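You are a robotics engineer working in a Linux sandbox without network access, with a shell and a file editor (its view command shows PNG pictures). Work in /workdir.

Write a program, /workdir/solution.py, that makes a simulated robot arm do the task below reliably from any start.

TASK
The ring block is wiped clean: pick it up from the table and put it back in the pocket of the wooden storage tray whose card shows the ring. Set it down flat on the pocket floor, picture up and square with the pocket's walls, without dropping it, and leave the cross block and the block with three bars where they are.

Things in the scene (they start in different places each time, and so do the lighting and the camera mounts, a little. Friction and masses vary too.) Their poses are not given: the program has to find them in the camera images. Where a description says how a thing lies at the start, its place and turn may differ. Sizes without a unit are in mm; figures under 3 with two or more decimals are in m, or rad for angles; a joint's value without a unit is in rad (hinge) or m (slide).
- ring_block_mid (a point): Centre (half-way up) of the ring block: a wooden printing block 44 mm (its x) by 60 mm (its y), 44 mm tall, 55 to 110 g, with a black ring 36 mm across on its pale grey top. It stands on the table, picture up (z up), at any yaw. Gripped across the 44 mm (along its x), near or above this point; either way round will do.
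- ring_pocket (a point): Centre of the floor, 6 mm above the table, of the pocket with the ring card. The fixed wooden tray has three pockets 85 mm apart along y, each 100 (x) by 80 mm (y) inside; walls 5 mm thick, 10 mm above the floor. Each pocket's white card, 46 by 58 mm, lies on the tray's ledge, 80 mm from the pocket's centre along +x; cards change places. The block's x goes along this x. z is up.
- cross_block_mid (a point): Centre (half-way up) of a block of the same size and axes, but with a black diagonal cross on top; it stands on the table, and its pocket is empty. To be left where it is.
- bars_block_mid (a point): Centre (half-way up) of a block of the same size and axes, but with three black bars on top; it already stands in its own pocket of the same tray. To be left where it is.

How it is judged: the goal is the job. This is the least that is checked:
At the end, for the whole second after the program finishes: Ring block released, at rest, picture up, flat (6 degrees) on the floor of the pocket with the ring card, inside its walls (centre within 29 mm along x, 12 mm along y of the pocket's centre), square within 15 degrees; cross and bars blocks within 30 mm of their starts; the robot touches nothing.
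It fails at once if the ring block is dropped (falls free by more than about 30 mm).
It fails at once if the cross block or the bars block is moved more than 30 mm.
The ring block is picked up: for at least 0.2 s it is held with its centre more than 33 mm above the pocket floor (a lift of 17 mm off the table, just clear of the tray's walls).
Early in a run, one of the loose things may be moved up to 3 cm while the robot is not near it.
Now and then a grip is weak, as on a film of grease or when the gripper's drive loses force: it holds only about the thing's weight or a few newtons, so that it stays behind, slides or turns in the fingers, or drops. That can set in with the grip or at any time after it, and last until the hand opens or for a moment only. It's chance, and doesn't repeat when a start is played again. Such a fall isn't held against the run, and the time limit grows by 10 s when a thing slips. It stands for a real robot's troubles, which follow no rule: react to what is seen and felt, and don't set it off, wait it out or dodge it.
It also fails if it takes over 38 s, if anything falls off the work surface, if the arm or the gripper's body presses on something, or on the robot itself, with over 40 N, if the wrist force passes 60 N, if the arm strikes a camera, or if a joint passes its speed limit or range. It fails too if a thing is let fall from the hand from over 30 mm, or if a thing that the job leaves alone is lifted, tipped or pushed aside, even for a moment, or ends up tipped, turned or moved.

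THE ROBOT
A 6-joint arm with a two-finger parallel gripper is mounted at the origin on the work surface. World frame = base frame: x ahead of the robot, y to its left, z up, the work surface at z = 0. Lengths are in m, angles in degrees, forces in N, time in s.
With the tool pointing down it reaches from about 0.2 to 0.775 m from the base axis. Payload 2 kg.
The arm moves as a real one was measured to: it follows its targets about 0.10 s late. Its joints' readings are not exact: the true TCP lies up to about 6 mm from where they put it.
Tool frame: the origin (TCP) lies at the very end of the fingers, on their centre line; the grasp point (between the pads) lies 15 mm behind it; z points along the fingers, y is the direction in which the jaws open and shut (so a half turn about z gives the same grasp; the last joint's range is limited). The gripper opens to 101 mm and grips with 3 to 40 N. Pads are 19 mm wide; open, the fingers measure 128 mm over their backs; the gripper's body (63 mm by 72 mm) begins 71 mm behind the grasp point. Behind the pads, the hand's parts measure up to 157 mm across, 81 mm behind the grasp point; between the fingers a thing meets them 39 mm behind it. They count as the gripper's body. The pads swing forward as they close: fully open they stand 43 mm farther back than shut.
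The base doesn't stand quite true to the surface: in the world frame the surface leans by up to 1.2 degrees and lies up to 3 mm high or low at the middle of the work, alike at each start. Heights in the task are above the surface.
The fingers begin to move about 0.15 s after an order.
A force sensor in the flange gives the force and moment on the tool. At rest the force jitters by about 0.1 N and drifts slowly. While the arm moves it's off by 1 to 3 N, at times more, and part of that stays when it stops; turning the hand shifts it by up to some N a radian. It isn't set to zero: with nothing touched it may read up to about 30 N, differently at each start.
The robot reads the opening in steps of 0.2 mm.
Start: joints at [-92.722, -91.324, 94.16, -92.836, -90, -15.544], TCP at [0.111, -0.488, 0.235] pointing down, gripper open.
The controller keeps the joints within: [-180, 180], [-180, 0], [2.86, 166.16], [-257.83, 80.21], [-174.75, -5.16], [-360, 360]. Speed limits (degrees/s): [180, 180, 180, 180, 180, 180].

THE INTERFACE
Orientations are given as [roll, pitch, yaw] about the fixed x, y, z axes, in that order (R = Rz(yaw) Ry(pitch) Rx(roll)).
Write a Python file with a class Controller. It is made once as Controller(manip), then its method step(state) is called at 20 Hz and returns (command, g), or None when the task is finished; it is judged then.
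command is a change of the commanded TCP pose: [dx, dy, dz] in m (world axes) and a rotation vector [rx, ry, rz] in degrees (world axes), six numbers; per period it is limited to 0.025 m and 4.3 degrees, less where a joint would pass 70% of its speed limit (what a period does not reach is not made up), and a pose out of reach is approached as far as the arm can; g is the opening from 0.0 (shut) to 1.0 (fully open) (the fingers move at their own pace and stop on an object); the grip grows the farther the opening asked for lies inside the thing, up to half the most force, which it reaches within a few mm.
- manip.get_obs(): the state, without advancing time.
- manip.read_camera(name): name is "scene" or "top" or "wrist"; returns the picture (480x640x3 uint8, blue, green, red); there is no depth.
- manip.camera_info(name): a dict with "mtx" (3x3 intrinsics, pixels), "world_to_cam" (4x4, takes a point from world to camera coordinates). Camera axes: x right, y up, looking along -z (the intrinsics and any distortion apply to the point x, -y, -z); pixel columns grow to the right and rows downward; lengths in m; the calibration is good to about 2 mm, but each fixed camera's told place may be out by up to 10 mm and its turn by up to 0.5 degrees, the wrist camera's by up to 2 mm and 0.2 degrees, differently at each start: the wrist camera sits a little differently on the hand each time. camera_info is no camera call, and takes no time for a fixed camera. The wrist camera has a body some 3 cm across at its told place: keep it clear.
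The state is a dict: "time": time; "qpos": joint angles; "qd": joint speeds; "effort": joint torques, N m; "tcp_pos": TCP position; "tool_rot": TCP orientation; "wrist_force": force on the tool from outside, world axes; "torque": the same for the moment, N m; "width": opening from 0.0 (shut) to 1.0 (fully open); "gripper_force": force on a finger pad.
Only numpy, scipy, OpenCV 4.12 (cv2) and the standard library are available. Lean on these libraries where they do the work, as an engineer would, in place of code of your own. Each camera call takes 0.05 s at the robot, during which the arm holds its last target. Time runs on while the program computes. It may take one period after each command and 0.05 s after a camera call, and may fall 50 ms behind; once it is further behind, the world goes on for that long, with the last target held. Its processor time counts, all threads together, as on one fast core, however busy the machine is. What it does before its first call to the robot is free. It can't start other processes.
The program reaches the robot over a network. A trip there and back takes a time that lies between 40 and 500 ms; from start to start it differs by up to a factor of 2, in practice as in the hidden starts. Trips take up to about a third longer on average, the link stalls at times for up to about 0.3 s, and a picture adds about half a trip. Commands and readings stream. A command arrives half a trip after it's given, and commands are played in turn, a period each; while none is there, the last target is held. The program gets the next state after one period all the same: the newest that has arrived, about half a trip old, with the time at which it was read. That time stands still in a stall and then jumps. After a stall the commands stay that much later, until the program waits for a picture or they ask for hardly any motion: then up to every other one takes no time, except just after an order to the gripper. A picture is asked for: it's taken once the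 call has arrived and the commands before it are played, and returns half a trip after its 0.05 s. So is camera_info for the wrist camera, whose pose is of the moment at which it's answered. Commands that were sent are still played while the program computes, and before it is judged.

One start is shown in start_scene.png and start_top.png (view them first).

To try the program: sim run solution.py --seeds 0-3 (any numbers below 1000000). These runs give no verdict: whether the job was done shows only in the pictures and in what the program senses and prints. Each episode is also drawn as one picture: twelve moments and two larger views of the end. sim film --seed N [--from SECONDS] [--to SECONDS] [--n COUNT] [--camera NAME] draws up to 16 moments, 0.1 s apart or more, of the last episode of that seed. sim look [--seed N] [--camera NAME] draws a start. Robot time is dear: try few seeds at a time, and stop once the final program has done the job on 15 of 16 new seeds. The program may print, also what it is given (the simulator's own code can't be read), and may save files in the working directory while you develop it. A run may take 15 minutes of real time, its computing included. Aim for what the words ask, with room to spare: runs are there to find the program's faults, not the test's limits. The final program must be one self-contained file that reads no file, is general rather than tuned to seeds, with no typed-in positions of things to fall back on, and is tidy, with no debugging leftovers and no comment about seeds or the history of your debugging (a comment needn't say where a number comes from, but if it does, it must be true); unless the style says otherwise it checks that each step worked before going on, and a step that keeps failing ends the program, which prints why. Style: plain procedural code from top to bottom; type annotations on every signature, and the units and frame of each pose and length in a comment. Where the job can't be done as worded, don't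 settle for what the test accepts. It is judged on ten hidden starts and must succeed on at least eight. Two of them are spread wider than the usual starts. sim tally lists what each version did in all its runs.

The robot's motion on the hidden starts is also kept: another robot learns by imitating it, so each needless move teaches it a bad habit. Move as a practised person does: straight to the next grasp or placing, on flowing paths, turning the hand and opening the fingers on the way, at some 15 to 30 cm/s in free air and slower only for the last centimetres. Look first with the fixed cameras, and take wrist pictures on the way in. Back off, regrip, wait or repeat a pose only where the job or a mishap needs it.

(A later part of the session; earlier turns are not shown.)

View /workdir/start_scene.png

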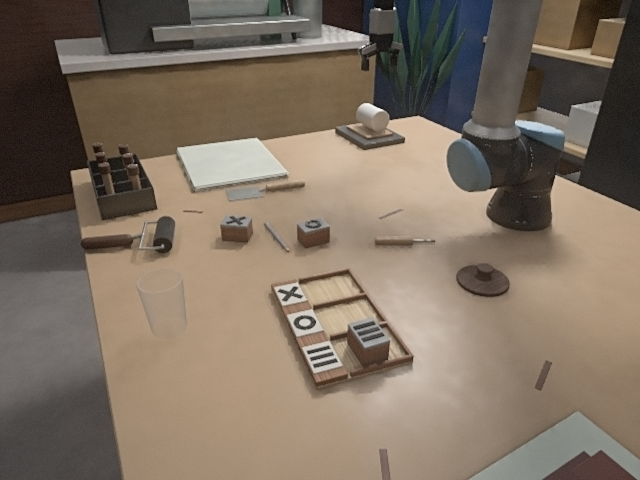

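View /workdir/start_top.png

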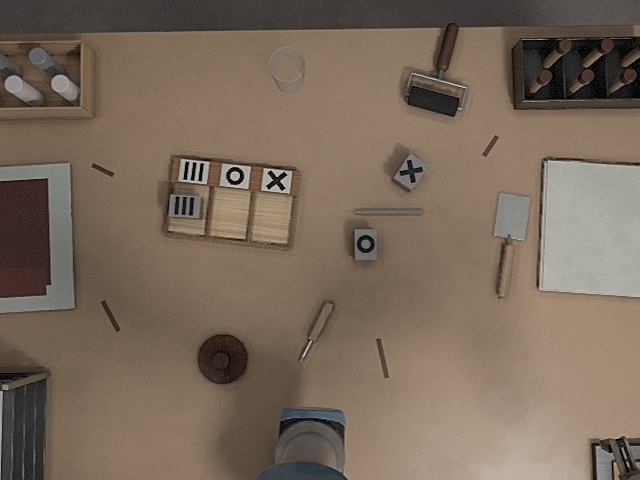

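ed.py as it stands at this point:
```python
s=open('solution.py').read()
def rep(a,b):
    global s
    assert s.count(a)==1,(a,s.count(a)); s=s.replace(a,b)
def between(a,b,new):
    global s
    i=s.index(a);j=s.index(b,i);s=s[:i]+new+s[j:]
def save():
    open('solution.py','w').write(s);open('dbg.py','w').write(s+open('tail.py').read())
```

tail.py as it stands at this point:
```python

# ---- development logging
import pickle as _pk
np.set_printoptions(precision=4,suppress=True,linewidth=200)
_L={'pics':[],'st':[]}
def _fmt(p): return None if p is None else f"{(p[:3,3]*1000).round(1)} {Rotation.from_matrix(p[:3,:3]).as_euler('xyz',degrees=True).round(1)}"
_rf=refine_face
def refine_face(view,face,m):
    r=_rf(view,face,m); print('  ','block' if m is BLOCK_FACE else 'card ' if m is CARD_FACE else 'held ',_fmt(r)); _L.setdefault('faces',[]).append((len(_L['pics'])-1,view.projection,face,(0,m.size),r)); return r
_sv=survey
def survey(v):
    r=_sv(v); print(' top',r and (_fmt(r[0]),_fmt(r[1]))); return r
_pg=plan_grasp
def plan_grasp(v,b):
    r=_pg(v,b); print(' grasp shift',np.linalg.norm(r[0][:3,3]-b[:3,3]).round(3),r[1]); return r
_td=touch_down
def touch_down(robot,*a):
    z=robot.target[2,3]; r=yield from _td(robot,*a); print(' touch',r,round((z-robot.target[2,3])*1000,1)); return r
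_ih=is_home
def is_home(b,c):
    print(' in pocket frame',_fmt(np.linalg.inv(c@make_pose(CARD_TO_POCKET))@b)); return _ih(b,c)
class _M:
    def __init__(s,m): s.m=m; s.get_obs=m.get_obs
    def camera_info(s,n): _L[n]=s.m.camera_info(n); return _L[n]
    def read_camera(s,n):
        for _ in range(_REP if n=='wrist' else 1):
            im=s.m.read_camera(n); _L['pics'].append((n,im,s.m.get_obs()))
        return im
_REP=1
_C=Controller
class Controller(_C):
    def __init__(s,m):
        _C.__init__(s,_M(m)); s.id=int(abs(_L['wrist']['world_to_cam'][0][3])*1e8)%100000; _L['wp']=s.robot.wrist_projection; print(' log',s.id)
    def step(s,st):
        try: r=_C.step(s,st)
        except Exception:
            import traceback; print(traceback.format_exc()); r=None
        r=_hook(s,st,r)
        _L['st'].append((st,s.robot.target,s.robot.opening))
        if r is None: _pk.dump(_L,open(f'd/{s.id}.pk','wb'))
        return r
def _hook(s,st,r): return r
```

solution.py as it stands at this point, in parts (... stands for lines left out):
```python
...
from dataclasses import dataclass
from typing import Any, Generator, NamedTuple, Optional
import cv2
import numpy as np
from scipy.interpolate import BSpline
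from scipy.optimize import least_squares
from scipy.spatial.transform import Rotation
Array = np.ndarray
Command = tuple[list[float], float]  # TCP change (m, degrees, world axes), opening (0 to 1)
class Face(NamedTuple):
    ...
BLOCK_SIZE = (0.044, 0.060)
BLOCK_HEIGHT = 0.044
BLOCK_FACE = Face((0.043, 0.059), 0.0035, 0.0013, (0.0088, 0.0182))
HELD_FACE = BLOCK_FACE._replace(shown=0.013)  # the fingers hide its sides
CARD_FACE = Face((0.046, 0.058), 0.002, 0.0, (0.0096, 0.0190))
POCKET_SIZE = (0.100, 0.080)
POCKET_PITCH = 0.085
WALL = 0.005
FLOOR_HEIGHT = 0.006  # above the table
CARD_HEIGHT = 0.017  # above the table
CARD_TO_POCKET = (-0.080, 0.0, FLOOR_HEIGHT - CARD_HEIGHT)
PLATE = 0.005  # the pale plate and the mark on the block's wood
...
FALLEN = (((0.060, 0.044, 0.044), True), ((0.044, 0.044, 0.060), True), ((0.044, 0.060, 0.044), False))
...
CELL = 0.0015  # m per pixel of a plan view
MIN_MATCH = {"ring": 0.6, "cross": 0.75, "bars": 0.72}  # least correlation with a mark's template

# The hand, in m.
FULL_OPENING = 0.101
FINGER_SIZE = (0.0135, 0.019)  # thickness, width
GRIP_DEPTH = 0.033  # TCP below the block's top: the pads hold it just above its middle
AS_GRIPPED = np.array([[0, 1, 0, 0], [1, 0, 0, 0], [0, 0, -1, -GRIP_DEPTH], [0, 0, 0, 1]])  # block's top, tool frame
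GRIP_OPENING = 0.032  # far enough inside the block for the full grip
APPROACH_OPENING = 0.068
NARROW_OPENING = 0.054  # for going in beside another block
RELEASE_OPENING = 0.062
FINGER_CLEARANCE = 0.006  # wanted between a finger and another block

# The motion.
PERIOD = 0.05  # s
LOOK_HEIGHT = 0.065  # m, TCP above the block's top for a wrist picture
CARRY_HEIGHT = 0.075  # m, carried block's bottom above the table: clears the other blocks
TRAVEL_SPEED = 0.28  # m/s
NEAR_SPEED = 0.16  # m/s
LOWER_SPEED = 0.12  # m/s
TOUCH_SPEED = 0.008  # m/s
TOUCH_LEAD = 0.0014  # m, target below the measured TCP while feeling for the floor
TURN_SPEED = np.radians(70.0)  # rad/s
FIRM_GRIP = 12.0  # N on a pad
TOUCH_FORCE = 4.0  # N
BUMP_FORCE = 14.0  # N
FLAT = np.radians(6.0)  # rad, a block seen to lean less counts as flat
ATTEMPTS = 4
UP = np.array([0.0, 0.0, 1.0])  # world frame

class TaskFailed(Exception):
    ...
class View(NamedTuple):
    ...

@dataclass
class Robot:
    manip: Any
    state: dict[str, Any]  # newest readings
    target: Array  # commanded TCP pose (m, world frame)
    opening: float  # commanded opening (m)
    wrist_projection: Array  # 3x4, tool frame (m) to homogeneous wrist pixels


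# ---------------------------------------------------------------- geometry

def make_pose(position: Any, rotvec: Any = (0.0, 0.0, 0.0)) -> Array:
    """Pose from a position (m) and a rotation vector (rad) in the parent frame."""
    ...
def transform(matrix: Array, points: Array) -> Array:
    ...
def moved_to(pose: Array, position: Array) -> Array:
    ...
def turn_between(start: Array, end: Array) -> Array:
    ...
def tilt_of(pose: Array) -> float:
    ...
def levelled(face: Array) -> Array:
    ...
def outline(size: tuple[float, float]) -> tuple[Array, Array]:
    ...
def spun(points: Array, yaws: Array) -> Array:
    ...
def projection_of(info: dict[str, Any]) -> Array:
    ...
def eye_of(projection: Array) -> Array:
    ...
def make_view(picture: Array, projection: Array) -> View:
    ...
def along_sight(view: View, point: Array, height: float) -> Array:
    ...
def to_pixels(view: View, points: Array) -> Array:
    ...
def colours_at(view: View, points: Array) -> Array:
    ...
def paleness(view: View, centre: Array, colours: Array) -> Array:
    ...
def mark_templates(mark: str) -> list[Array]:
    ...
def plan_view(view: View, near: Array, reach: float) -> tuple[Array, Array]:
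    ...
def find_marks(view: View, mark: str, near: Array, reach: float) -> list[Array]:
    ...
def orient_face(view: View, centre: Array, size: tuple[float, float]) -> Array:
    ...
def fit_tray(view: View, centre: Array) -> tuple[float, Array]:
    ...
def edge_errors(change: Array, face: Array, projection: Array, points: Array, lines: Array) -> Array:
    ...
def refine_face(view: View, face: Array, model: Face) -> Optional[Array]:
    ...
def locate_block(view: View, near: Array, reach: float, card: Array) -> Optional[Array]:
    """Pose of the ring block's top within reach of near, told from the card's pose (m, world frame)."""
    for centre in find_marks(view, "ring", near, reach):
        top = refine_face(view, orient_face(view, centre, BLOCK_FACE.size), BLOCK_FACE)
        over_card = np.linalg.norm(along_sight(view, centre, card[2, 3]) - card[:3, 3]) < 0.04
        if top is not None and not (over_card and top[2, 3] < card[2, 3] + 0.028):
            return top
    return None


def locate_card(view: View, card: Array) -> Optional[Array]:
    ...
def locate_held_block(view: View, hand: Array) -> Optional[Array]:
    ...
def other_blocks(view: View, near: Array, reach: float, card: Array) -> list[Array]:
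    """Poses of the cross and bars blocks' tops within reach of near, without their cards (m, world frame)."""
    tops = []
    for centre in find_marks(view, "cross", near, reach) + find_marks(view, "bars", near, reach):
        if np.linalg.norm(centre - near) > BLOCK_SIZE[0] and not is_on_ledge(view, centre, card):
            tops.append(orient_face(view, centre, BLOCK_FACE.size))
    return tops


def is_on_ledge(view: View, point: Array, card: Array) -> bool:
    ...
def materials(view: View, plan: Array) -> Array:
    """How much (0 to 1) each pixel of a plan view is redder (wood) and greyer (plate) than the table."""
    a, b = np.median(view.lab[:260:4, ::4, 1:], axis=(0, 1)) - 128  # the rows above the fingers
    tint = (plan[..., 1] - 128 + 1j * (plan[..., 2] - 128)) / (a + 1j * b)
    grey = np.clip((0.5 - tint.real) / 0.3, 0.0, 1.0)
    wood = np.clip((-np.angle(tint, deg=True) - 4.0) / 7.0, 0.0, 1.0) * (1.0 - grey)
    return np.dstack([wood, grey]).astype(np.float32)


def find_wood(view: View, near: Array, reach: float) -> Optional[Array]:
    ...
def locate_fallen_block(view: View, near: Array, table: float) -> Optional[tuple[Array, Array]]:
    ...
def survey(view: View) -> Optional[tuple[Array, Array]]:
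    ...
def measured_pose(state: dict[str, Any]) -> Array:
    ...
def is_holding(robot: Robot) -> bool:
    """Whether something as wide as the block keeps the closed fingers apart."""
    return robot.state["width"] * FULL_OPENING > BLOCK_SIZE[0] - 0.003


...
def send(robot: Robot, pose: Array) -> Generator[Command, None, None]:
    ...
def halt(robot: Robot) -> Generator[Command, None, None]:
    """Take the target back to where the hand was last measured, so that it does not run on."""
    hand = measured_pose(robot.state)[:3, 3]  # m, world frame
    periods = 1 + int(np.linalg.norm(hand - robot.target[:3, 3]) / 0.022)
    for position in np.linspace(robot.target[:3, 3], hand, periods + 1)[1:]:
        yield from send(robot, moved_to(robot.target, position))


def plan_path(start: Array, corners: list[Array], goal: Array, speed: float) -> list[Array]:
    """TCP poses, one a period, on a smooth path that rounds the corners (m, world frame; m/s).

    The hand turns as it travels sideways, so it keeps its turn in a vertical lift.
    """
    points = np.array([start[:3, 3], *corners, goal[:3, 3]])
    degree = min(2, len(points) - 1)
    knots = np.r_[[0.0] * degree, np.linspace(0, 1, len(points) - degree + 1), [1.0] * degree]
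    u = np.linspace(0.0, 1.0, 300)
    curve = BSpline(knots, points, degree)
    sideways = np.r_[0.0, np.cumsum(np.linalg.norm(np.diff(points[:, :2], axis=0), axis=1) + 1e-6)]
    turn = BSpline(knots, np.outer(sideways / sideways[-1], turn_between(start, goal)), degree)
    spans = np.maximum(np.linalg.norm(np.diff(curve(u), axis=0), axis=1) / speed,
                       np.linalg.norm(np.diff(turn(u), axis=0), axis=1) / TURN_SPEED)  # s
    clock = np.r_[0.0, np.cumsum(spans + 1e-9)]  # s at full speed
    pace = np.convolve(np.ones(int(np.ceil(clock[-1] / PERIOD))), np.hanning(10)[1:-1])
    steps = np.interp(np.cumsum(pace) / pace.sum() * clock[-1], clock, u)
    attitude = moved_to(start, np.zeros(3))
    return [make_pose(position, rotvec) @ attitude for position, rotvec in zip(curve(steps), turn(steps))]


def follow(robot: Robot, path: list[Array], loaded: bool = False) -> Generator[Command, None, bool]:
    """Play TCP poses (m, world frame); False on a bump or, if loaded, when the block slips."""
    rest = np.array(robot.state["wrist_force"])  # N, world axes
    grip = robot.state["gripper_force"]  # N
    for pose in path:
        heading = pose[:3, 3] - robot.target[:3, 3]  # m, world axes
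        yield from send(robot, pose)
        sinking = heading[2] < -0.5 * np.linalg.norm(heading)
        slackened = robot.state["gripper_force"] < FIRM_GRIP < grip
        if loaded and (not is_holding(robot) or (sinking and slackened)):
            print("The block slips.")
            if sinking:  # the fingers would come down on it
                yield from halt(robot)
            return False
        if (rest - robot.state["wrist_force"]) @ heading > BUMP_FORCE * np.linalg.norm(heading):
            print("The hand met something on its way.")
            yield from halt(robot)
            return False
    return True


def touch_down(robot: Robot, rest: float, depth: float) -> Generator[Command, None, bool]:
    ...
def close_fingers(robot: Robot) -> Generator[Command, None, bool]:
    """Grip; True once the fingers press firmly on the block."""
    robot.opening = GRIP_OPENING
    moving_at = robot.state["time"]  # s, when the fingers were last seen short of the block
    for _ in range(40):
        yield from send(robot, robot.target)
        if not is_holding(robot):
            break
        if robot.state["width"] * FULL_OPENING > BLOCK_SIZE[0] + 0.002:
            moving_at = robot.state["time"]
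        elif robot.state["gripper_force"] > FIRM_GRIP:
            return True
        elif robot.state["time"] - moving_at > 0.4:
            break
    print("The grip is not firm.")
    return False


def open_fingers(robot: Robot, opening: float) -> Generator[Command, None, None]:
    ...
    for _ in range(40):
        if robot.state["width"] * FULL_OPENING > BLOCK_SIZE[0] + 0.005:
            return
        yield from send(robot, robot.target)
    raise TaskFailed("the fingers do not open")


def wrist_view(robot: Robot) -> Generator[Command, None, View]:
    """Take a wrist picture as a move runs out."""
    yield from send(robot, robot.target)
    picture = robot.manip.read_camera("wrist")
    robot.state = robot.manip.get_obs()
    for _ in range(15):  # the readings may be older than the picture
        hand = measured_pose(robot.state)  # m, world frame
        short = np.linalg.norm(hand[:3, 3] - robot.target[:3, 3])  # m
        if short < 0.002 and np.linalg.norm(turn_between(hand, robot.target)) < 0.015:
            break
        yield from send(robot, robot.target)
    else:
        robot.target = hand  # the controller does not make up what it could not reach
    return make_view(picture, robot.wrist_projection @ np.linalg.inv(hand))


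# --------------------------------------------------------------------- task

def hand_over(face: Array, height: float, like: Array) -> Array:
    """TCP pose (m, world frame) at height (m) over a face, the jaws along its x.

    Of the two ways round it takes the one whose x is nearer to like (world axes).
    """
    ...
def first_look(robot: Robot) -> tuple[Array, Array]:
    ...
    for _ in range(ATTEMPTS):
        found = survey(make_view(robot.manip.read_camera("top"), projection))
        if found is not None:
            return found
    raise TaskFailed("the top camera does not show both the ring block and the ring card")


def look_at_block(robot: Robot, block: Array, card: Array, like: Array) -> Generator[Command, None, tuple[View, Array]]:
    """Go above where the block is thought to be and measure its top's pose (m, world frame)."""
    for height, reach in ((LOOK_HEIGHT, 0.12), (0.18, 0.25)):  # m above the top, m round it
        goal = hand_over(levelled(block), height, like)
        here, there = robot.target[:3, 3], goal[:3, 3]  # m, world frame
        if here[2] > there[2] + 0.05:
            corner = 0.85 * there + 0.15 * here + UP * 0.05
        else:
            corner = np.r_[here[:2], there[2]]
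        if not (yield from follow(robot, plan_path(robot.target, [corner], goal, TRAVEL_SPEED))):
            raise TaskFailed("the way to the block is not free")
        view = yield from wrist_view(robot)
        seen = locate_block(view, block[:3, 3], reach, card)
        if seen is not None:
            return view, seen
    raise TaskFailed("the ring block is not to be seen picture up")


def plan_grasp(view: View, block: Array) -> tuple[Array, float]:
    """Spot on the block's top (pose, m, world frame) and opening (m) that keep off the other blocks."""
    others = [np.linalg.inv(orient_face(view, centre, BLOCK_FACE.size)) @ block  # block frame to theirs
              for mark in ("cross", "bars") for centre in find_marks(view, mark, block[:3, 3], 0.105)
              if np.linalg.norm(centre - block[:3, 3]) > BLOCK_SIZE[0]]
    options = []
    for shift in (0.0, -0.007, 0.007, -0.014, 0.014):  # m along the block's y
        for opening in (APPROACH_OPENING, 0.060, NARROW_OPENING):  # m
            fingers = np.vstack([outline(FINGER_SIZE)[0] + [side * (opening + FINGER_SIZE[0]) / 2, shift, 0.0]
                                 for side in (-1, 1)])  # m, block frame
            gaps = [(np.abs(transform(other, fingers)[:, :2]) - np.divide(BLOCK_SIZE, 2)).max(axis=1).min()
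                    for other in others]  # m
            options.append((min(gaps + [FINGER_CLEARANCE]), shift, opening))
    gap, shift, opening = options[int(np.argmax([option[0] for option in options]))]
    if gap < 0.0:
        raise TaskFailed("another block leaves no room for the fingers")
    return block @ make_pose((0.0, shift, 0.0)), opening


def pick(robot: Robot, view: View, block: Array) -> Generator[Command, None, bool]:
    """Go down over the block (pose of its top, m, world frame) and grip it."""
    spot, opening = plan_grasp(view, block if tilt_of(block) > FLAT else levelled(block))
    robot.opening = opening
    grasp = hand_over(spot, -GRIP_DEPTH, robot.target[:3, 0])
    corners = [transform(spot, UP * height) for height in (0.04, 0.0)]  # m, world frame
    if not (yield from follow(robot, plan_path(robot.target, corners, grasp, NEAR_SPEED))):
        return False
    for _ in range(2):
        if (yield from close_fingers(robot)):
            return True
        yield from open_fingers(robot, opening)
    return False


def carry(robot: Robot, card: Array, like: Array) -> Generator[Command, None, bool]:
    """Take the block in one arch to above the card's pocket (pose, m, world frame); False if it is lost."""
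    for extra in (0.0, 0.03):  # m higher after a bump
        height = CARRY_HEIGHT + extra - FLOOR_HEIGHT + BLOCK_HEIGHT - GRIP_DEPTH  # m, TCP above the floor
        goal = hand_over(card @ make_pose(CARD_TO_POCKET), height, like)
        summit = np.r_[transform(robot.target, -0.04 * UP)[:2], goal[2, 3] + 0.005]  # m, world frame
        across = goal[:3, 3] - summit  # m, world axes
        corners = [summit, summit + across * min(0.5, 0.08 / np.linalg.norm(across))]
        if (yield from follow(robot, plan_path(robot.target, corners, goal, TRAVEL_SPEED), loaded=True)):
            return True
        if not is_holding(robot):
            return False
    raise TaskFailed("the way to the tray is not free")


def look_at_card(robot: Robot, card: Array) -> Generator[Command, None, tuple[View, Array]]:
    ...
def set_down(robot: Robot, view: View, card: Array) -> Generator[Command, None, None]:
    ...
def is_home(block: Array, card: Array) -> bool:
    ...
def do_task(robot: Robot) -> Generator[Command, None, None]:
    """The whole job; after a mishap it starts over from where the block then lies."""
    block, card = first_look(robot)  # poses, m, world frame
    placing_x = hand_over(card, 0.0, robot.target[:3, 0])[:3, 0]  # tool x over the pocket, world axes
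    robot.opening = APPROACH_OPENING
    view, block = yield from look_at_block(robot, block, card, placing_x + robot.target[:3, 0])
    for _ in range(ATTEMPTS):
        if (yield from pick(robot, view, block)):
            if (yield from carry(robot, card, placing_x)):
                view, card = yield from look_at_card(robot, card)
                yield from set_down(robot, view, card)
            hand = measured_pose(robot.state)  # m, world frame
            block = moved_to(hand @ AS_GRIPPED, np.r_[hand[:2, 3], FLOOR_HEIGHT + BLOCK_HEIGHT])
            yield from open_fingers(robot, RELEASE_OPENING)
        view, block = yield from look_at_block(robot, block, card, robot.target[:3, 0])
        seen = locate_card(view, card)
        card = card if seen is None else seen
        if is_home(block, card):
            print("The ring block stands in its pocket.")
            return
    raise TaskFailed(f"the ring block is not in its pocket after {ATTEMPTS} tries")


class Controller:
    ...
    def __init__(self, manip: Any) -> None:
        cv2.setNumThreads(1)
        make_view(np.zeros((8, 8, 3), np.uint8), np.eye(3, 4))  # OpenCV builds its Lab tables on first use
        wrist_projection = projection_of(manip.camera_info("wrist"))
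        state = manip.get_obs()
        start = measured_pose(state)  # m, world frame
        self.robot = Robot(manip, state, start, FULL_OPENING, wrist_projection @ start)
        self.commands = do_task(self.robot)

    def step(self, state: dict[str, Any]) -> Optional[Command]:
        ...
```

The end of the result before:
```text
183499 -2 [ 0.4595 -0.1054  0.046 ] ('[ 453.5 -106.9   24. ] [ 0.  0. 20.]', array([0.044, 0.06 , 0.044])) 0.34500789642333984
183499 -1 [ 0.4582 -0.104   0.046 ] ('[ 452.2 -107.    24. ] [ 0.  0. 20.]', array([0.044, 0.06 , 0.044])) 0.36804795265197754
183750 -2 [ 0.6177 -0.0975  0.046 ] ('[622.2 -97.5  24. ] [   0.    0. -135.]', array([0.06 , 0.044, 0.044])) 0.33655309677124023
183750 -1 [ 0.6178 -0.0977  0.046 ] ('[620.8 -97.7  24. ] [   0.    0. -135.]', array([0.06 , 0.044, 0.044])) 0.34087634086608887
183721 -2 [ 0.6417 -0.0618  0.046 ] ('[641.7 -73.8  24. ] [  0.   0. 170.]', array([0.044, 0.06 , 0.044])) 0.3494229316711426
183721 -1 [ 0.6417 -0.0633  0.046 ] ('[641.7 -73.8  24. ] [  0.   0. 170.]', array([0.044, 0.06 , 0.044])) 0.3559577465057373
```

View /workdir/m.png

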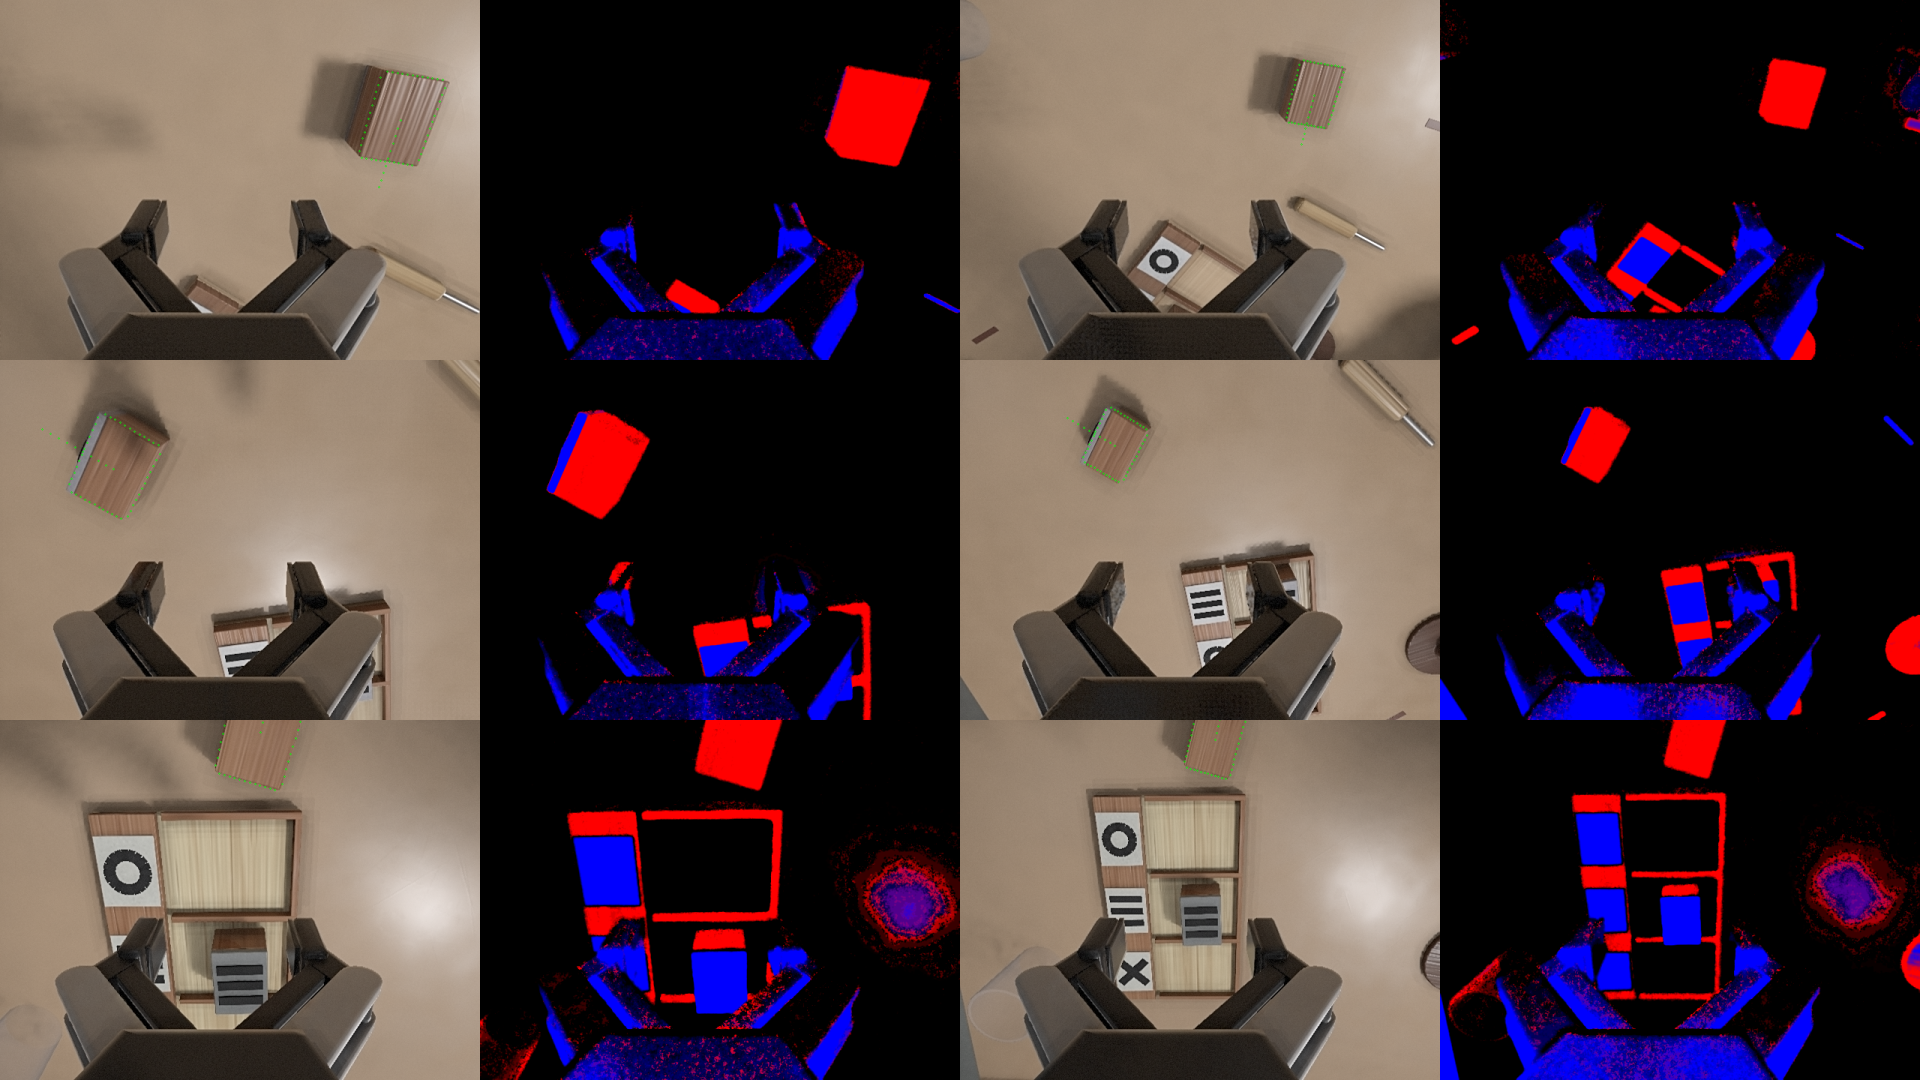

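```bash
cd /workdir; python3 - <<'E'
from ed import *
import ed
rep("    a, b = np.median(view.lab[:260:4, ::4, 1:], axis=(0, 1)) - 128","    lightness, a, b = np.median(view.lab[:260:4, ::4], axis=(0, 1)) - [0, 128, 128]")
rep("* (1.0 - grey)\n","* (1.0 - grey)\n    wood[plan[..., 0] > 1.12 * lightness] = 0.0  # glare\n")
rep("    wrist_projection: Array  #","    span: float  # the block's width (m) across the latest grip\n    wrist_projection: Array  #")
rep("FULL_OPENING, wrist_projection @","FULL_OPENING, BLOCK_SIZE[0], wrist_projection @")
for t in ("- 0.003","+ 0.002","+ 0.005"): rep("> BLOCK_SIZE[0] "+t,"> robot.span "+t)
between("GRIP_OPENING = 0.032","FINGER_CLEARANCE",'''SQUEEZE = 0.012  # opening asked for inside the block, enough for the full grip
APPROACH_PLAY = (0.024, 0.016, 0.010)  # opening beyond the block; the less, the nearer another block is
RELEASE_PLAY = 0.018
''')
rep("robot.opening = GRIP_OPENING","robot.opening = robot.span - SQUEEZE")
rep("# --------------------------------------------------------------------- task",'''def grip(robot: Robot) -> Generator[Command, None, bool]:
    """Close on the block, and once more if the first grip is not firm."""
    opening = robot.opening  # m
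    for _ in range(2):
        if (yield from close_fingers(robot)):
            return True
        yield from open_fingers(robot, opening)
    return False


def look_from(robot: Robot, goal: Array) -> Generator[Command, None, View]:
    """Go to a TCP pose (m, world frame), keeping high on the way, and take a wrist picture."""
    here, there = robot.target[:3, 3], goal[:3, 3]  # m, world frame
    if here[2] > there[2] + 0.05:
        corner = 0.85 * there + 0.15 * here + UP * 0.05
    else:
        corner = np.r_[here[:2], there[2]]
    if not (yield from follow(robot, plan_path(robot.target, [corner], goal, TRAVEL_SPEED))):
        raise TaskFailed("the hand's way is not free")
    return (yield from wrist_view(robot))


# --------------------------------------------------------------------- task''')
between("def look_at_block","    options = []",'''def look_at_block(robot: Robot, block: Array, card: Array, like: Array,
                  table: float) -> Generator[Command, None, tuple[View, Array]]:
    """Go above where the block's top is thought to be and measure its pose (m, world frame).

    If it is not there, look from higher up; if it has fallen over, roll it upright on the
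    table, which lies at this height (m, world frame).
    """
    for _ in range(ATTEMPTS):
        for height, back, reach in ((LOOK_HEIGHT, 0.0, 0.12), (0.2, 0.05, 0.28)):  # m
            view = yield from look_from(robot, hand_over(levelled(block), height, like) @ make_pose((back, 0, 0)))
            seen = locate_block(view, block[:3, 3], reach, card)
            if seen is not None:
                return view, seen
            wood = find_wood(view, block[:3, 3], reach + 0.03)
            if wood is not None:
                break
        else:
            raise TaskFailed("the ring block is not to be seen")
        print("The block has fallen over.")
        block = yield from roll_over(robot, wood, card, table)
        like = robot.target[:3, 0]
    raise TaskFailed("the ring block cannot be turned picture up")


def roll_over(robot: Robot, near: Array, card: Array, table: float) -> Generator[Command, None, Array]:
    """Give the fallen block near this point a quarter turn; returns its upper side's pose (m, world frame)."""
    above = moved_to(robot.target, near + UP * 0.085) @ make_pose((-0.045, -0.009, 0.0))  # camera nearly over it
    view = yield from look_from(robot, above)
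    found = locate_fallen_block(view, near, table)
    if found is None:
        raise TaskFailed("it cannot be made out how the fallen block lies")
    fallen, (robot.span, length, height) = found
    for other in other_blocks(view, near, 0.13, card):
        if np.all(np.abs((np.linalg.inv(fallen) @ other)[:2, 3]) < [robot.span / 2 + 0.05, 0.12]):
            raise TaskFailed("another block leaves no room to roll the fallen block over")

    # The hand grips leaning 45 degrees to one side and lets go leaning as far to the other.
    robot.opening = robot.span + APPROACH_PLAY[0]
    grasp = hand_over(fallen @ make_pose(np.zeros(3), (-np.pi / 4, 0, 0)), -0.012, robot.target[:3, 0])
    lead_in = plan_path(robot.target, [], grasp @ make_pose(-UP * 0.07), TRAVEL_SPEED)
    if (yield from follow(robot, lead_in + plan_path(lead_in[-1], [], grasp, LOWER_SPEED))) and (yield from grip(robot)):
        margin = 0.005 if is_off_tray(fallen[:3, 3], card) else 0.02  # m covered by touch
        roll = make_pose(UP * ((length - height) / 2 + margin), (np.pi / 2, 0, 0))  # m, the fallen block's frame
        goal = fallen @ roll @ np.linalg.inv(fallen) @ grasp
        corners = [pose[:3, 3] + UP * 0.035 for pose in (grasp, goal)]  # m, world frame
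        if (yield from follow(robot, plan_path(robot.target, corners, goal, LOWER_SPEED), loaded=True)):
            yield from touch_down(robot, robot.state["wrist_force"][2], margin + 0.012)
        yield from open_fingers(robot, robot.span + RELEASE_PLAY)
    yield from follow(robot, plan_path(robot.target, [], robot.target @ make_pose(-UP * 0.06), NEAR_SPEED))
    return fallen @ make_pose(UP * (length - height / 2))


def is_off_tray(point: Array, card: Array) -> bool:
    """Whether a block at this point is surely clear of the ring card's tray (m, world frame)."""
    x, y, _ = transform(np.linalg.inv(card), point)  # m, card frame
    return bool(not -0.18 < x < 0.07 or abs(y) > 3 * POCKET_PITCH)


def plan_grasp(view: View, block: Array, card: Array) -> tuple[Array, float]:
    """Spot on the block's top (pose, m, world frame) and opening (m) that keep off the other blocks."""
    others = [np.linalg.inv(other) @ block  # from the block's frame to theirs
              for other in other_blocks(view, block[:3, 3], 0.105, card)]
''')
rep("(APPROACH_OPENING, 0.060, NARROW_OPENING)","np.add(BLOCK_SIZE[0], APPROACH_PLAY)")
rep("""    spot, opening = plan_grasp(view, block if tilt_of(block) > FLAT else levelled(block))
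    robot.opening = opening
""","""    spot, robot.opening = plan_grasp(view, block if tilt_of(block) > FLAT else levelled(block), card)
    robot.span = BLOCK_SIZE[0]
""")
between("    if not (yield from follow(robot, plan_path(robot.target, corners, grasp, NEAR","def carry(",'''    reached = yield from follow(robot, plan_path(robot.target, corners, grasp, NEAR_SPEED))
    return reached and (yield from grip(robot))


''')
rep("robot.opening = APPROACH_OPENING","robot.opening = robot.span + APPROACH_PLAY[0]")
rep("placing_x + robot.target[:3, 0])\n","placing_x + robot.target[:3, 0], 0.0)\n    table = block[2, 3] - BLOCK_HEIGHT  # m, world frame\n")
rep("card, robot.target[:3, 0])\n        seen","card, robot.target[:3, 0], table)\n        seen")
rep("RELEASE_OPENING)","robot.span + RELEASE_PLAY)")
rep("if top is not None and not (over_card and top[2, 3] < card[2, 3] + 0.028):\n            return top","if top is None or tilt_of(top) > np.radians(35.0):\n            continue\n        if not over_card or top[2, 3] > card[2, 3] + 0.028:\n            return top")
t=open('tail.py').read().replace("def plan_grasp(v,b):","def plan_grasp(v,b,c):").replace("_pg(v,b)","_pg(v,b,c)")
t=t.replace("_td=","""_lf=locate_fallen_block
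def locate_fallen_block(*a):
    r=_lf(*a); print(' fallen',r and (_fmt(r[0]),r[1])); return r
_td=""")
open('tail.py','w').write(t)
save()
E
(cat dbg.py hook.py; echo "_cond=lambda T,st:T[1,3]>-0.12 and T[2,3]>.08;_N=3;_G=0.4372")>f1.py
(cat dbg.py hook.py; echo "_cond=lambda T,st:len(_L['pics'])==3;_N=4;_G=0.44")>f2.py
sim run f1.py --seeds 31-32; sim run f2.py --seeds 33
```

```text
seed 31: ran (4.48 s, 0.07 s of it while the program computed)
  peaks (forces smoothed over 0.04 s; joint_speed as a share of its limit): {'wrist_N': 1.22, 'joint_speed': 0.18}
  printed:
     log 83499
     top ('[ 684.1 -224.9   44. ] [ 0.  0. 66.]', '[502.1 161.6  17. ] [ 0.  0. -8.]')
       block [ 661.6 -221.    46.6] [-0.5  0.9 66.5]
    Traceback (most recent call last):
      File "/workdir/f1.py", line 822, in step
        try: r=_C.step(s,st)
               ~~~~~~~^^^^^^
      File "/workdir/f1.py", line 781, in step
        return next(self.commands, None)
      File "/workdir/f1.py", line 750, in do_task
        if (yield from pick(robot, view, block)):
            ^^^^^^^^^^^^^^^^^^^^^^^^^^^^^^^^^^^
      File "/workdir/f1.py", line 674, in pick
        spot, robot.opening = plan_grasp(view, block if tilt_of(block) > FLAT else levelled(block), card)
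                                                                                                    ^^^^
    NameError: name 'card' is not defined. Did you mean: 'carry'?
seed 32: ran (4.18 s, 0.07 s of it while the program computed)
  peaks (forces smoothed over 0.04 s; joint_speed as a share of its limit): {'wrist_N': 1.35, 'joint_speed': 0.28}
  printed:
     log 83750
     top ('[ 586.8 -206.6   44. ] [  0.   0. -20.]', '[581.1 216.5  17. ] [ 0.  0. -4.]')
       block [ 591.4 -222.9   48.5] [ -1.2   1.  -20.2]
    Traceback (most recent call last):
      File "/workdir/f1.py", line 822, in step
        try: r=_C.step(s,st)
               ~~~~~~~^^^^^^
      File "/workdir/f1.py", line 781, in step
        return next(self.commands, None)
      File "/workdir/f1.py", line 750, in do_task
        if (yield from pick(robot, view, block)):
            ^^^^^^^^^^^^^^^^^^^^^^^^^^^^^^^^^^^
      File "/workdir/f1.py", line 674, in pick
        spot, robot.opening = plan_grasp(view, block if tilt_of(block) > FLAT else levelled(block), card)
                                                                                                    ^^^^
    NameError: name 'card' is not defined. Did you mean: 'carry'?
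seed 31 drawn, picture: /workdir/pics/film_21_31.png
seed 32 drawn, picture: /workdir/pics/film_21_32.png
2 run
seed 33: ran (3.28 s, 0.05 s of it while the program computed)
  peaks (forces smoothed over 0.04 s; joint_speed as a share of its limit): {'wrist_N': 1.23, 'joint_speed': 0.17}
  printed:
     log 83721
     top ('[ 368.7 -367.4   44. ] [ 0.  0. 46.]', '[728.7  32.8  17. ] [0. 0. 5.]')
       block [ 376.6 -368.    47. ] [-0.1  0.4 46.1]
    Traceback (most recent call last):
      File "/workdir/f2.py", line 822, in step
        try: r=_C.step(s,st)
               ~~~~~~~^^^^^^
      File "/workdir/f2.py", line 781, in step
        return next(self.commands, None)
      File "/workdir/f2.py", line 750, in do_task
        if (yield from pick(robot, view, block)):
            ^^^^^^^^^^^^^^^^^^^^^^^^^^^^^^^^^^^
      File "/workdir/f2.py", line 674, in pick
        spot, robot.opening = plan_grasp(view, block if tilt_of(block) > FLAT else levelled(block), card)
                                                                                                    ^^^^
    NameError: name 'card' is not defined. Did you mean: 'carry'?
seed 33 drawn, picture: /workdir/pics/film_22_33.png
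1 run
```

```bash
cd /workdir; python3 - <<'E'
from ed import *
rep("def pick(robot: Robot, view: View, block: Array)","def pick(robot: Robot, view: View, block: Array, card: Array)")
rep("pick(robot, view, block)","pick(robot, view, block, card)")
rep("Go down over the block (pose of its top, m, world frame) and grip it.","Go down over the block and grip it (poses of its top and the ring card in m, world frame).")
rep('''    grip = robot.state["gripper_force"]  # N''','''    first_grip = robot.state["gripper_force"]  # N''');rep("FIRM_GRIP < grip","FIRM_GRIP < first_grip")
save()
E
cat > lint.py <<'E'
import symtable,builtins,solution,ast
src=open('solution.py').read()
def w(t):
    for s in t.get_symbols():
        if s.is_global() and not hasattr(solution,s.get_name()) and not hasattr(builtins,s.get_name()): print('UNDEF',t.get_name(),s.get_name()); exit(1)
    for c in t.get_children(): w(c)
w(symtable.symtable(src,'s','exec'))
import re
print('unused',[n for n in vars(solution) if not n.startswith('__') and len(re.findall(r'\b'+n+r'\b',src))<2], len(src.splitlines()), max(map(len,src.splitlines())))
E
(cat dbg.py hook.py; echo "_cond=lambda T,st:T[1,3]>-0.12 and T[2,3]>.08;_N=3;_G=0.4372")>f1.py
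python3 lint.py && sim run f1.py --seeds 32
```

```text
unused ['Controller'] 784 124
seed 32: ran (25.31 s, 0.3 s of it while the program computed)
  peaks (forces smoothed over 0.04 s; joint_speed as a share of its limit): {'wrist_N': 17.87, 'joint_speed': 0.69}
  printed:
     log 83750
     top ('[ 586.8 -206.6   44. ] [  0.   0. -20.]', '[581.1 216.5  17. ] [ 0.  0. -4.]')
       block [ 591.4 -222.9   48.5] [ -1.3   1.  -20.2]
     grasp shift 0.0 0.068
     INJECT 5.0583
    The block slips.
    The block has fallen over.
     fallen ('[622.3 -95.9  26.5] [   0.    0. -135.]', array([0.06 , 0.044, 0.044]))
     touch True 6.6
       block [624.3 -97.9  47.1] [  0.7   0.3 -45.8]
     in pocket frame [ 145.  -310.6   41.1] [  0.7   0.3 -41.8]
     grasp shift 0.0 0.068
       card  [583.7 200.8  20.3] [ 0.4  0.7 -4.3]
       held  [501.2 222.2 118.8] [ -1.3   0.1 172.9]
     touch True 4.8
       block [504.3 207.8  51.8] [ 0.8 -1.2 -4.3]
       card  [584.2 200.9  20.1] [ 0.6  0.  -3.8]
     in pocket frame [-0.3  1.3 42.8] [ 0.8 -1.2 -0.3]
    The ring block stands in its pocket.
seed 32 drawn, picture: /workdir/pics/film_23_32.png
1 run
```

```bash
cd /workdir; (cat dbg.py hook.py; echo "_cond=lambda T,st:len(_L['pics'])==3;_N=4;_G=0.44")>f2.py; sim run f1.py --seeds 31; sim run f2.py --seeds 33-34
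```

View /workdir/pics/film_23_32.png

```text
seed 31: ran (11.62 s, 0.11 s of it while the program computed)
  peaks (forces smoothed over 0.04 s; joint_speed as a share of its limit): {'wrist_N': 24.23, 'joint_speed': 0.41}
  printed:
     log 83499
     top ('[ 684.1 -224.9   44. ] [ 0.  0. 66.]', '[502.1 161.6  17. ] [ 0.  0. -8.]')
       block [ 661.7 -221.    46.8] [-0.6  1.  66.5]
     grasp shift 0.0 0.068
     INJECT 5.3917
       card  [489.3 159.6  20.6] [-0.4  0.2 -7.8]
       held  [421.5 173.7 119. ] [ -0.4  -0.8 172. ]
     touch True 4.2
       block [408.1 172.   54.1] [-0.7  0.7 -8.2]
       card  [489.4 158.8  21.7] [-0.5  0.5 -7.7]
     in pocket frame [-2.3  1.7 43.4] [-0.7  0.7 -0.2]
    The ring block stands in its pocket.
seed 31 drawn, picture: /workdir/pics/film_24_31.png
1 run
seed 33: ran (15.07 s, 0.12 s of it while the program computed)
  peaks (forces smoothed over 0.04 s; joint_speed as a share of its limit): {'wrist_N': 12.73, 'joint_speed': 0.39}
  printed:
     log 83721
     top ('[ 368.7 -367.4   44. ] [ 0.  0. 46.]', '[728.7  32.8  17. ] [0. 0. 5.]')
       block [ 376.5 -367.9   46.7] [ 0.5  0.1 46.1]
     grasp shift 0.0 0.068
       card  [735.4  34.6  18.3] [-0.3  0.5  5.6]
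       held  [648.7  25.2 121.7] [  -0.3   -0.1 -177.7]
     INJECT 5.775
    The block slips.
       block [668.7  28.3  49.7] [  0.2   0.3 -24.4]
       card  [734.7  33.9  18.7] [-0.2  0.3  5.7]
     in pocket frame [13.8  0.2 42. ] [  0.2   0.3 -29.4]
     grasp shift 0.0 0.068
       card  [734.6  34.4  18. ] [-0.2 -0.   6.2]
       held  [654.7  26.3 121.7] [   0.7    1.  -176.6]
     touch True 4.6
       block [655.   27.2  49.8] [1.1 0.4 4.8]
       card  [734.5  33.9  18.6] [ 0.  -0.1  5.8]
     in pocket frame [ 0.2  0.2 42.2] [ 1.1  0.4 -0.2]
    The ring block stands in its pocket.
seed 34: ran (8.29 s, 0.07 s of it while the program computed)
  peaks (forces smoothed over 0.04 s; joint_speed as a share of its limit): {'wrist_N': 3.0, 'joint_speed': 0.42}
  printed:
     log 83463
     top ('[ 400.3 -282.7   44. ] [  0.   0. -46.]', '[587.4  57.7  17. ] [0. 0. 4.]')
       block [ 404.9 -272.3   47.1] [ -0.5  -0.8 -46.9]
     grasp shift 0.0 0.068
       card  [593.5  71.8  19.5] [-0.3  0.4  3.8]
       held  [507.9  51.4 120.7] [   0.2    0.6 -172.1]
     INJECT 5.3667
    The block slips.
    The block slips.
       block [503.2  72.2  53.9] [-0.6 -0.3  6.5]
       card  [593.   70.6  20.2] [-0.3  0.5  3.5]
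     in pocket frame [-9.5  7.9 44.7] [-0.6 -0.3  2.5]
    The ring block stands in its pocket.
seed 33 drawn, picture: /workdir/pics/film_26_33.png
seed 34 drawn, picture: /workdir/pics/film_26_34.png
2 run
```

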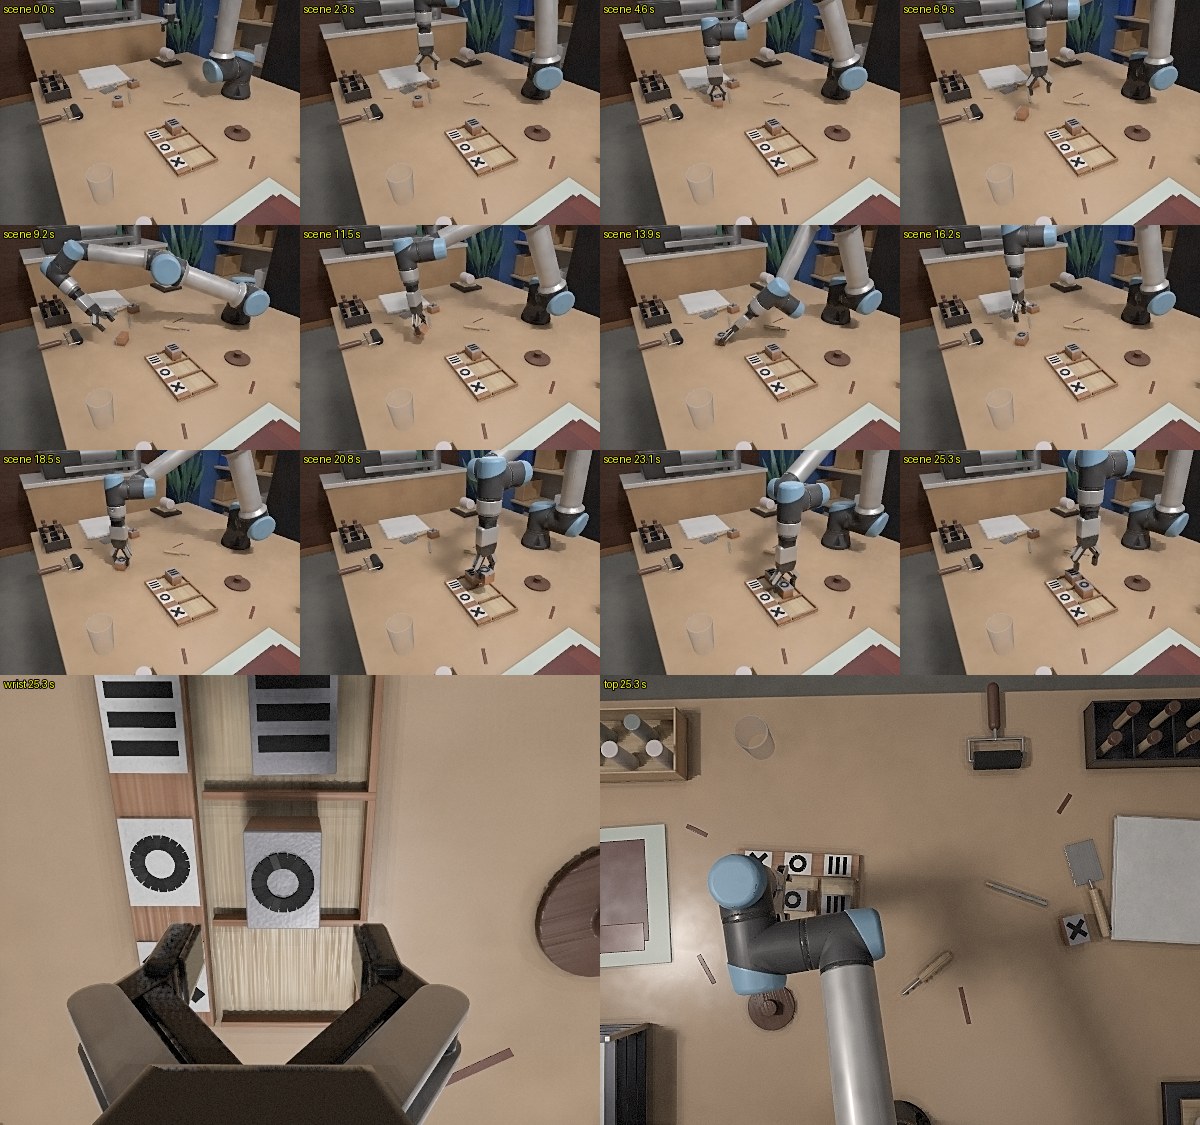

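```bash
cd /workdir; python3 - <<'E'
from ed import *
rep("goal: Array, speed: float) -> list[Array]:","goal: Array, speed: float,\n              turn_speed: float = TURN_SPEED) -> list[Array]:")
rep("(m, world frame; m/s).","(m, world frame; m/s, rad/s).")
rep("axis=1) / TURN_SPEED)","axis=1) / turn_speed)")
rep("FIRM_GRIP =","TILT_SPEED = np.radians(52.0)  # rad/s; tilting the hand swings the whole arm\nFIRM_GRIP =")
between("def wrist_view","def grip(",'''def settle(robot: Robot) -> Generator[Command, None, Array]:
    """Wait, if need be, until the readings show the hand at its target; returns its pose (m, world frame)."""
    for _ in range(15):
        hand = measured_pose(robot.state)
        short = np.linalg.norm(hand[:3, 3] - robot.target[:3, 3])  # m
        if short < 0.002 and np.linalg.norm(turn_between(hand, robot.target)) < 0.015:
            return hand
        yield from send(robot, robot.target)
    robot.target = hand  # the controller does not make up what it could not reach
    return hand


def wrist_view(robot: Robot) -> Generator[Command, None, View]:
    """Take a wrist picture as a move runs out."""
    yield from send(robot, robot.target)
    picture = robot.manip.read_camera("wrist")
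    robot.state = robot.manip.get_obs()
    hand = yield from settle(robot)  # m, world frame
    return make_view(picture, robot.wrist_projection @ np.linalg.inv(hand))


''')
between("    lead_in = plan_path","        margin = 0.005 if",'''    lead_in = grasp @ make_pose(-UP * 0.07)  # m, world frame
    yield from follow(robot, plan_path(robot.target, [], lead_in, TRAVEL_SPEED, TILT_SPEED))
    hand = yield from settle(robot)  # m, world frame
    if np.linalg.norm(hand[:3, 3] - lead_in[:3, 3]) > 0.03:
        raise TaskFailed("the tilted hand cannot get to the fallen block")
    reached = yield from follow(robot, plan_path(robot.target, [], grasp, LOWER_SPEED))
    if reached and (yield from grip(robot)):
''')
rep("""goal, LOWER_SPEED), loaded=True)):
            yield from touch""","""goal, LOWER_SPEED, TILT_SPEED), loaded=True)):
            yield from touch""")
save()
E
(cat dbg.py hook.py; echo "_cond=lambda T,st:T[1,3]>-0.12 and T[2,3]>.08;_N=2;_G=0.4370")>f1.py
(cat dbg.py hook.py; echo "_cond=lambda T,st:T[1,3]>-0.08 and T[2,3]>.08;_N=4;_G=0.46")>f2.py
python3 lint.py && sim run f1.py --seeds 32 && sim run f2.py --seeds 35-37
```

```text
unused ['Controller'] 796 124
seed 32: ran (27.22 s, 0.28 s of it while the program computed)
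  peaks (forces smoothed over 0.04 s; joint_speed as a share of its limit): {'wrist_N': 12.45, 'joint_speed': 0.7}
  printed:
     log 83750
     top ('[ 586.8 -206.6   44. ] [  0.   0. -20.]', '[581.1 216.5  17. ] [ 0.  0. -4.]')
       block [ 591.4 -222.9   48.5] [ -1.3   0.9 -20.2]
     grasp shift 0.0 0.068
     INJECT 5.0583
    The block slips.
    The block has fallen over.
     fallen ('[611.3 -88.4  26.5] [   0.    0. -120.]', array([0.06 , 0.044, 0.044]))
     touch True 3.8
       block [613.3 -88.8  46.9] [  0.5   0.8 -30.8]
     in pocket frame [ 133.4 -302.3   40.9] [  0.5   0.8 -26.8]
     grasp shift 0.0 0.068
       card  [584.  200.8  19.7] [ 0.7  0.2 -4.1]
       held  [501.2 221.1 119.6] [ -0.3  -0.7 176.4]
     touch True 3.2
       block [504.5 207.4  51.5] [ 1.3 -0.7 -3.9]
       card  [584.2 200.8  20.2] [ 0.8  0.2 -3.9]
     in pocket frame [ 0.1  1.1 42.3] [ 1.3 -0.7  0.1]
    The ring block stands in its pocket.
seed 32 drawn, picture: /workdir/pics/film_27_32.png
1 run
seed 35: ran (13.27 s, 0.06 s of it while the program computed)
  peaks (forces smoothed over 0.04 s; joint_speed as a share of its limit): {'wrist_N': 10.38, 'joint_speed': 0.21}
  printed:
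     log 83636
     top ('[609. -99.  44.] [0. 0. 8.]', '[744.7  73.2  17. ] [ 0.  0. 11.]')
       block [ 631.5 -101.5   43. ] [-0.1  0.2  7.5]
     grasp shift 0.0 0.068
     INJECT 4.9583
    The block slips.
       block [639.8 -42.4  44.3] [-0.4  2.5 -4.1]
       card  [745.8  74.6  17.2] [-0.9  0.1 10.2]
     in pocket frame [-46.4 -94.6  38.1] [ -0.4   2.5 -15.1]
     grasp shift 0.0 0.068
       card  [746.   76.4  17.2] [ 0.   0.1 10.6]
       held  [666.4  59.4 119.8] [   0.8    0.3 -168.9]
     touch True 3.8
       block [667.1  61.8  49.8] [-0.6  0.  10.8]
       card  [745.6  75.2  18.1] [-0.1  0.2 10.5]
     in pocket frame [ 0.4  1.8 42.7] [-0.6  0.  -0.2]
    The ring block stands in its pocket.
seed 36: ran (26.63 s, 0.32 s of it while the program computed)
  peaks (forces smoothed over 0.04 s; joint_speed as a share of its limit): {'wrist_N': 21.67, 'joint_speed': 0.53}
  printed:
     log 83618
     top ('[ 500.7 -316.9   44. ] [ 0.  0. 88.]', '[493.  252.2  17. ] [ 0.  0. -2.]')
       block [ 508.4 -311.9   48.3] [-1.2  0.1 87.3]
     grasp shift 0.0 0.068
     INJECT 5.0083
    The block slips.
    The block has fallen over.
     fallen ('[386.1 -67.1  26.3] [  0.   0. 130.]', array([0.06 , 0.044, 0.044]))
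     touch True 5.9
       block [385.5 -69.5  46.8] [-0.9 -0.4 40.4]
     in pocket frame [ -16.3 -325.2   40.8] [-0.9 -0.4 42.4]
     grasp shift 0.0 0.068
       card  [499.7 260.3  18.5] [-0.1 -0.  -2.1]
       held  [411.9 255.4 119. ] [  0.6   1.1 176.3]
     touch True 3.2
       block [418.8 264.   50.8] [ 0.  -0.4 -2.2]
       card  [499.1 259.1  19.8] [-0.2  0.2 -2. ]
     in pocket frame [-0.4  2.1 42. ] [ 0.  -0.4 -0.2]
    The ring block stands in its pocket.
seed 37: ran (14.05 s, 0.12 s of it while the program computed)
  peaks (forces smoothed over 0.04 s; joint_speed as a share of its limit): {'wrist_N': 16.85, 'joint_speed': 0.37}
  printed:
     log 83536
     top ('[ 533.7 -239.6   44. ] [  0.   0. -50.]', '[687.6 158.5  17. ] [0. 0. 5.]')
       block [ 531.1 -240.5   44.6] [ -0.5   0.  -49.6]
     grasp shift 0.0 0.068
     INJECT 5.025
    The block slips.
       block [572.5 -33.9  44.2] [  1.6   1.6 -28.1]
     in pocket frame [ -51.4 -181.7   38.2] [  1.6   1.6 -33.1]
     grasp shift 0.0 0.068
       card  [685.2 161.6  16.5] [-0.1  0.   4.9]
       held  [608.  152.  119.8] [   0.4   -0.4 -173.6]
     touch True 3.5
       block [605.9 154.6  50.9] [0.8 0.2 4.8]
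       card  [684.7 160.   17.5] [0.2 0.4 4.9]
     in pocket frame [ 1.1  1.4 44.4] [ 0.8  0.2 -0.2]
    The ring block stands in its pocket.
seed 35 drawn, picture: /workdir/pics/film_30_35.png
seed 36 drawn, picture: /workdir/pics/film_30_36.png
seed 37 drawn, picture: /workdir/pics/film_30_37.png
3 run
```

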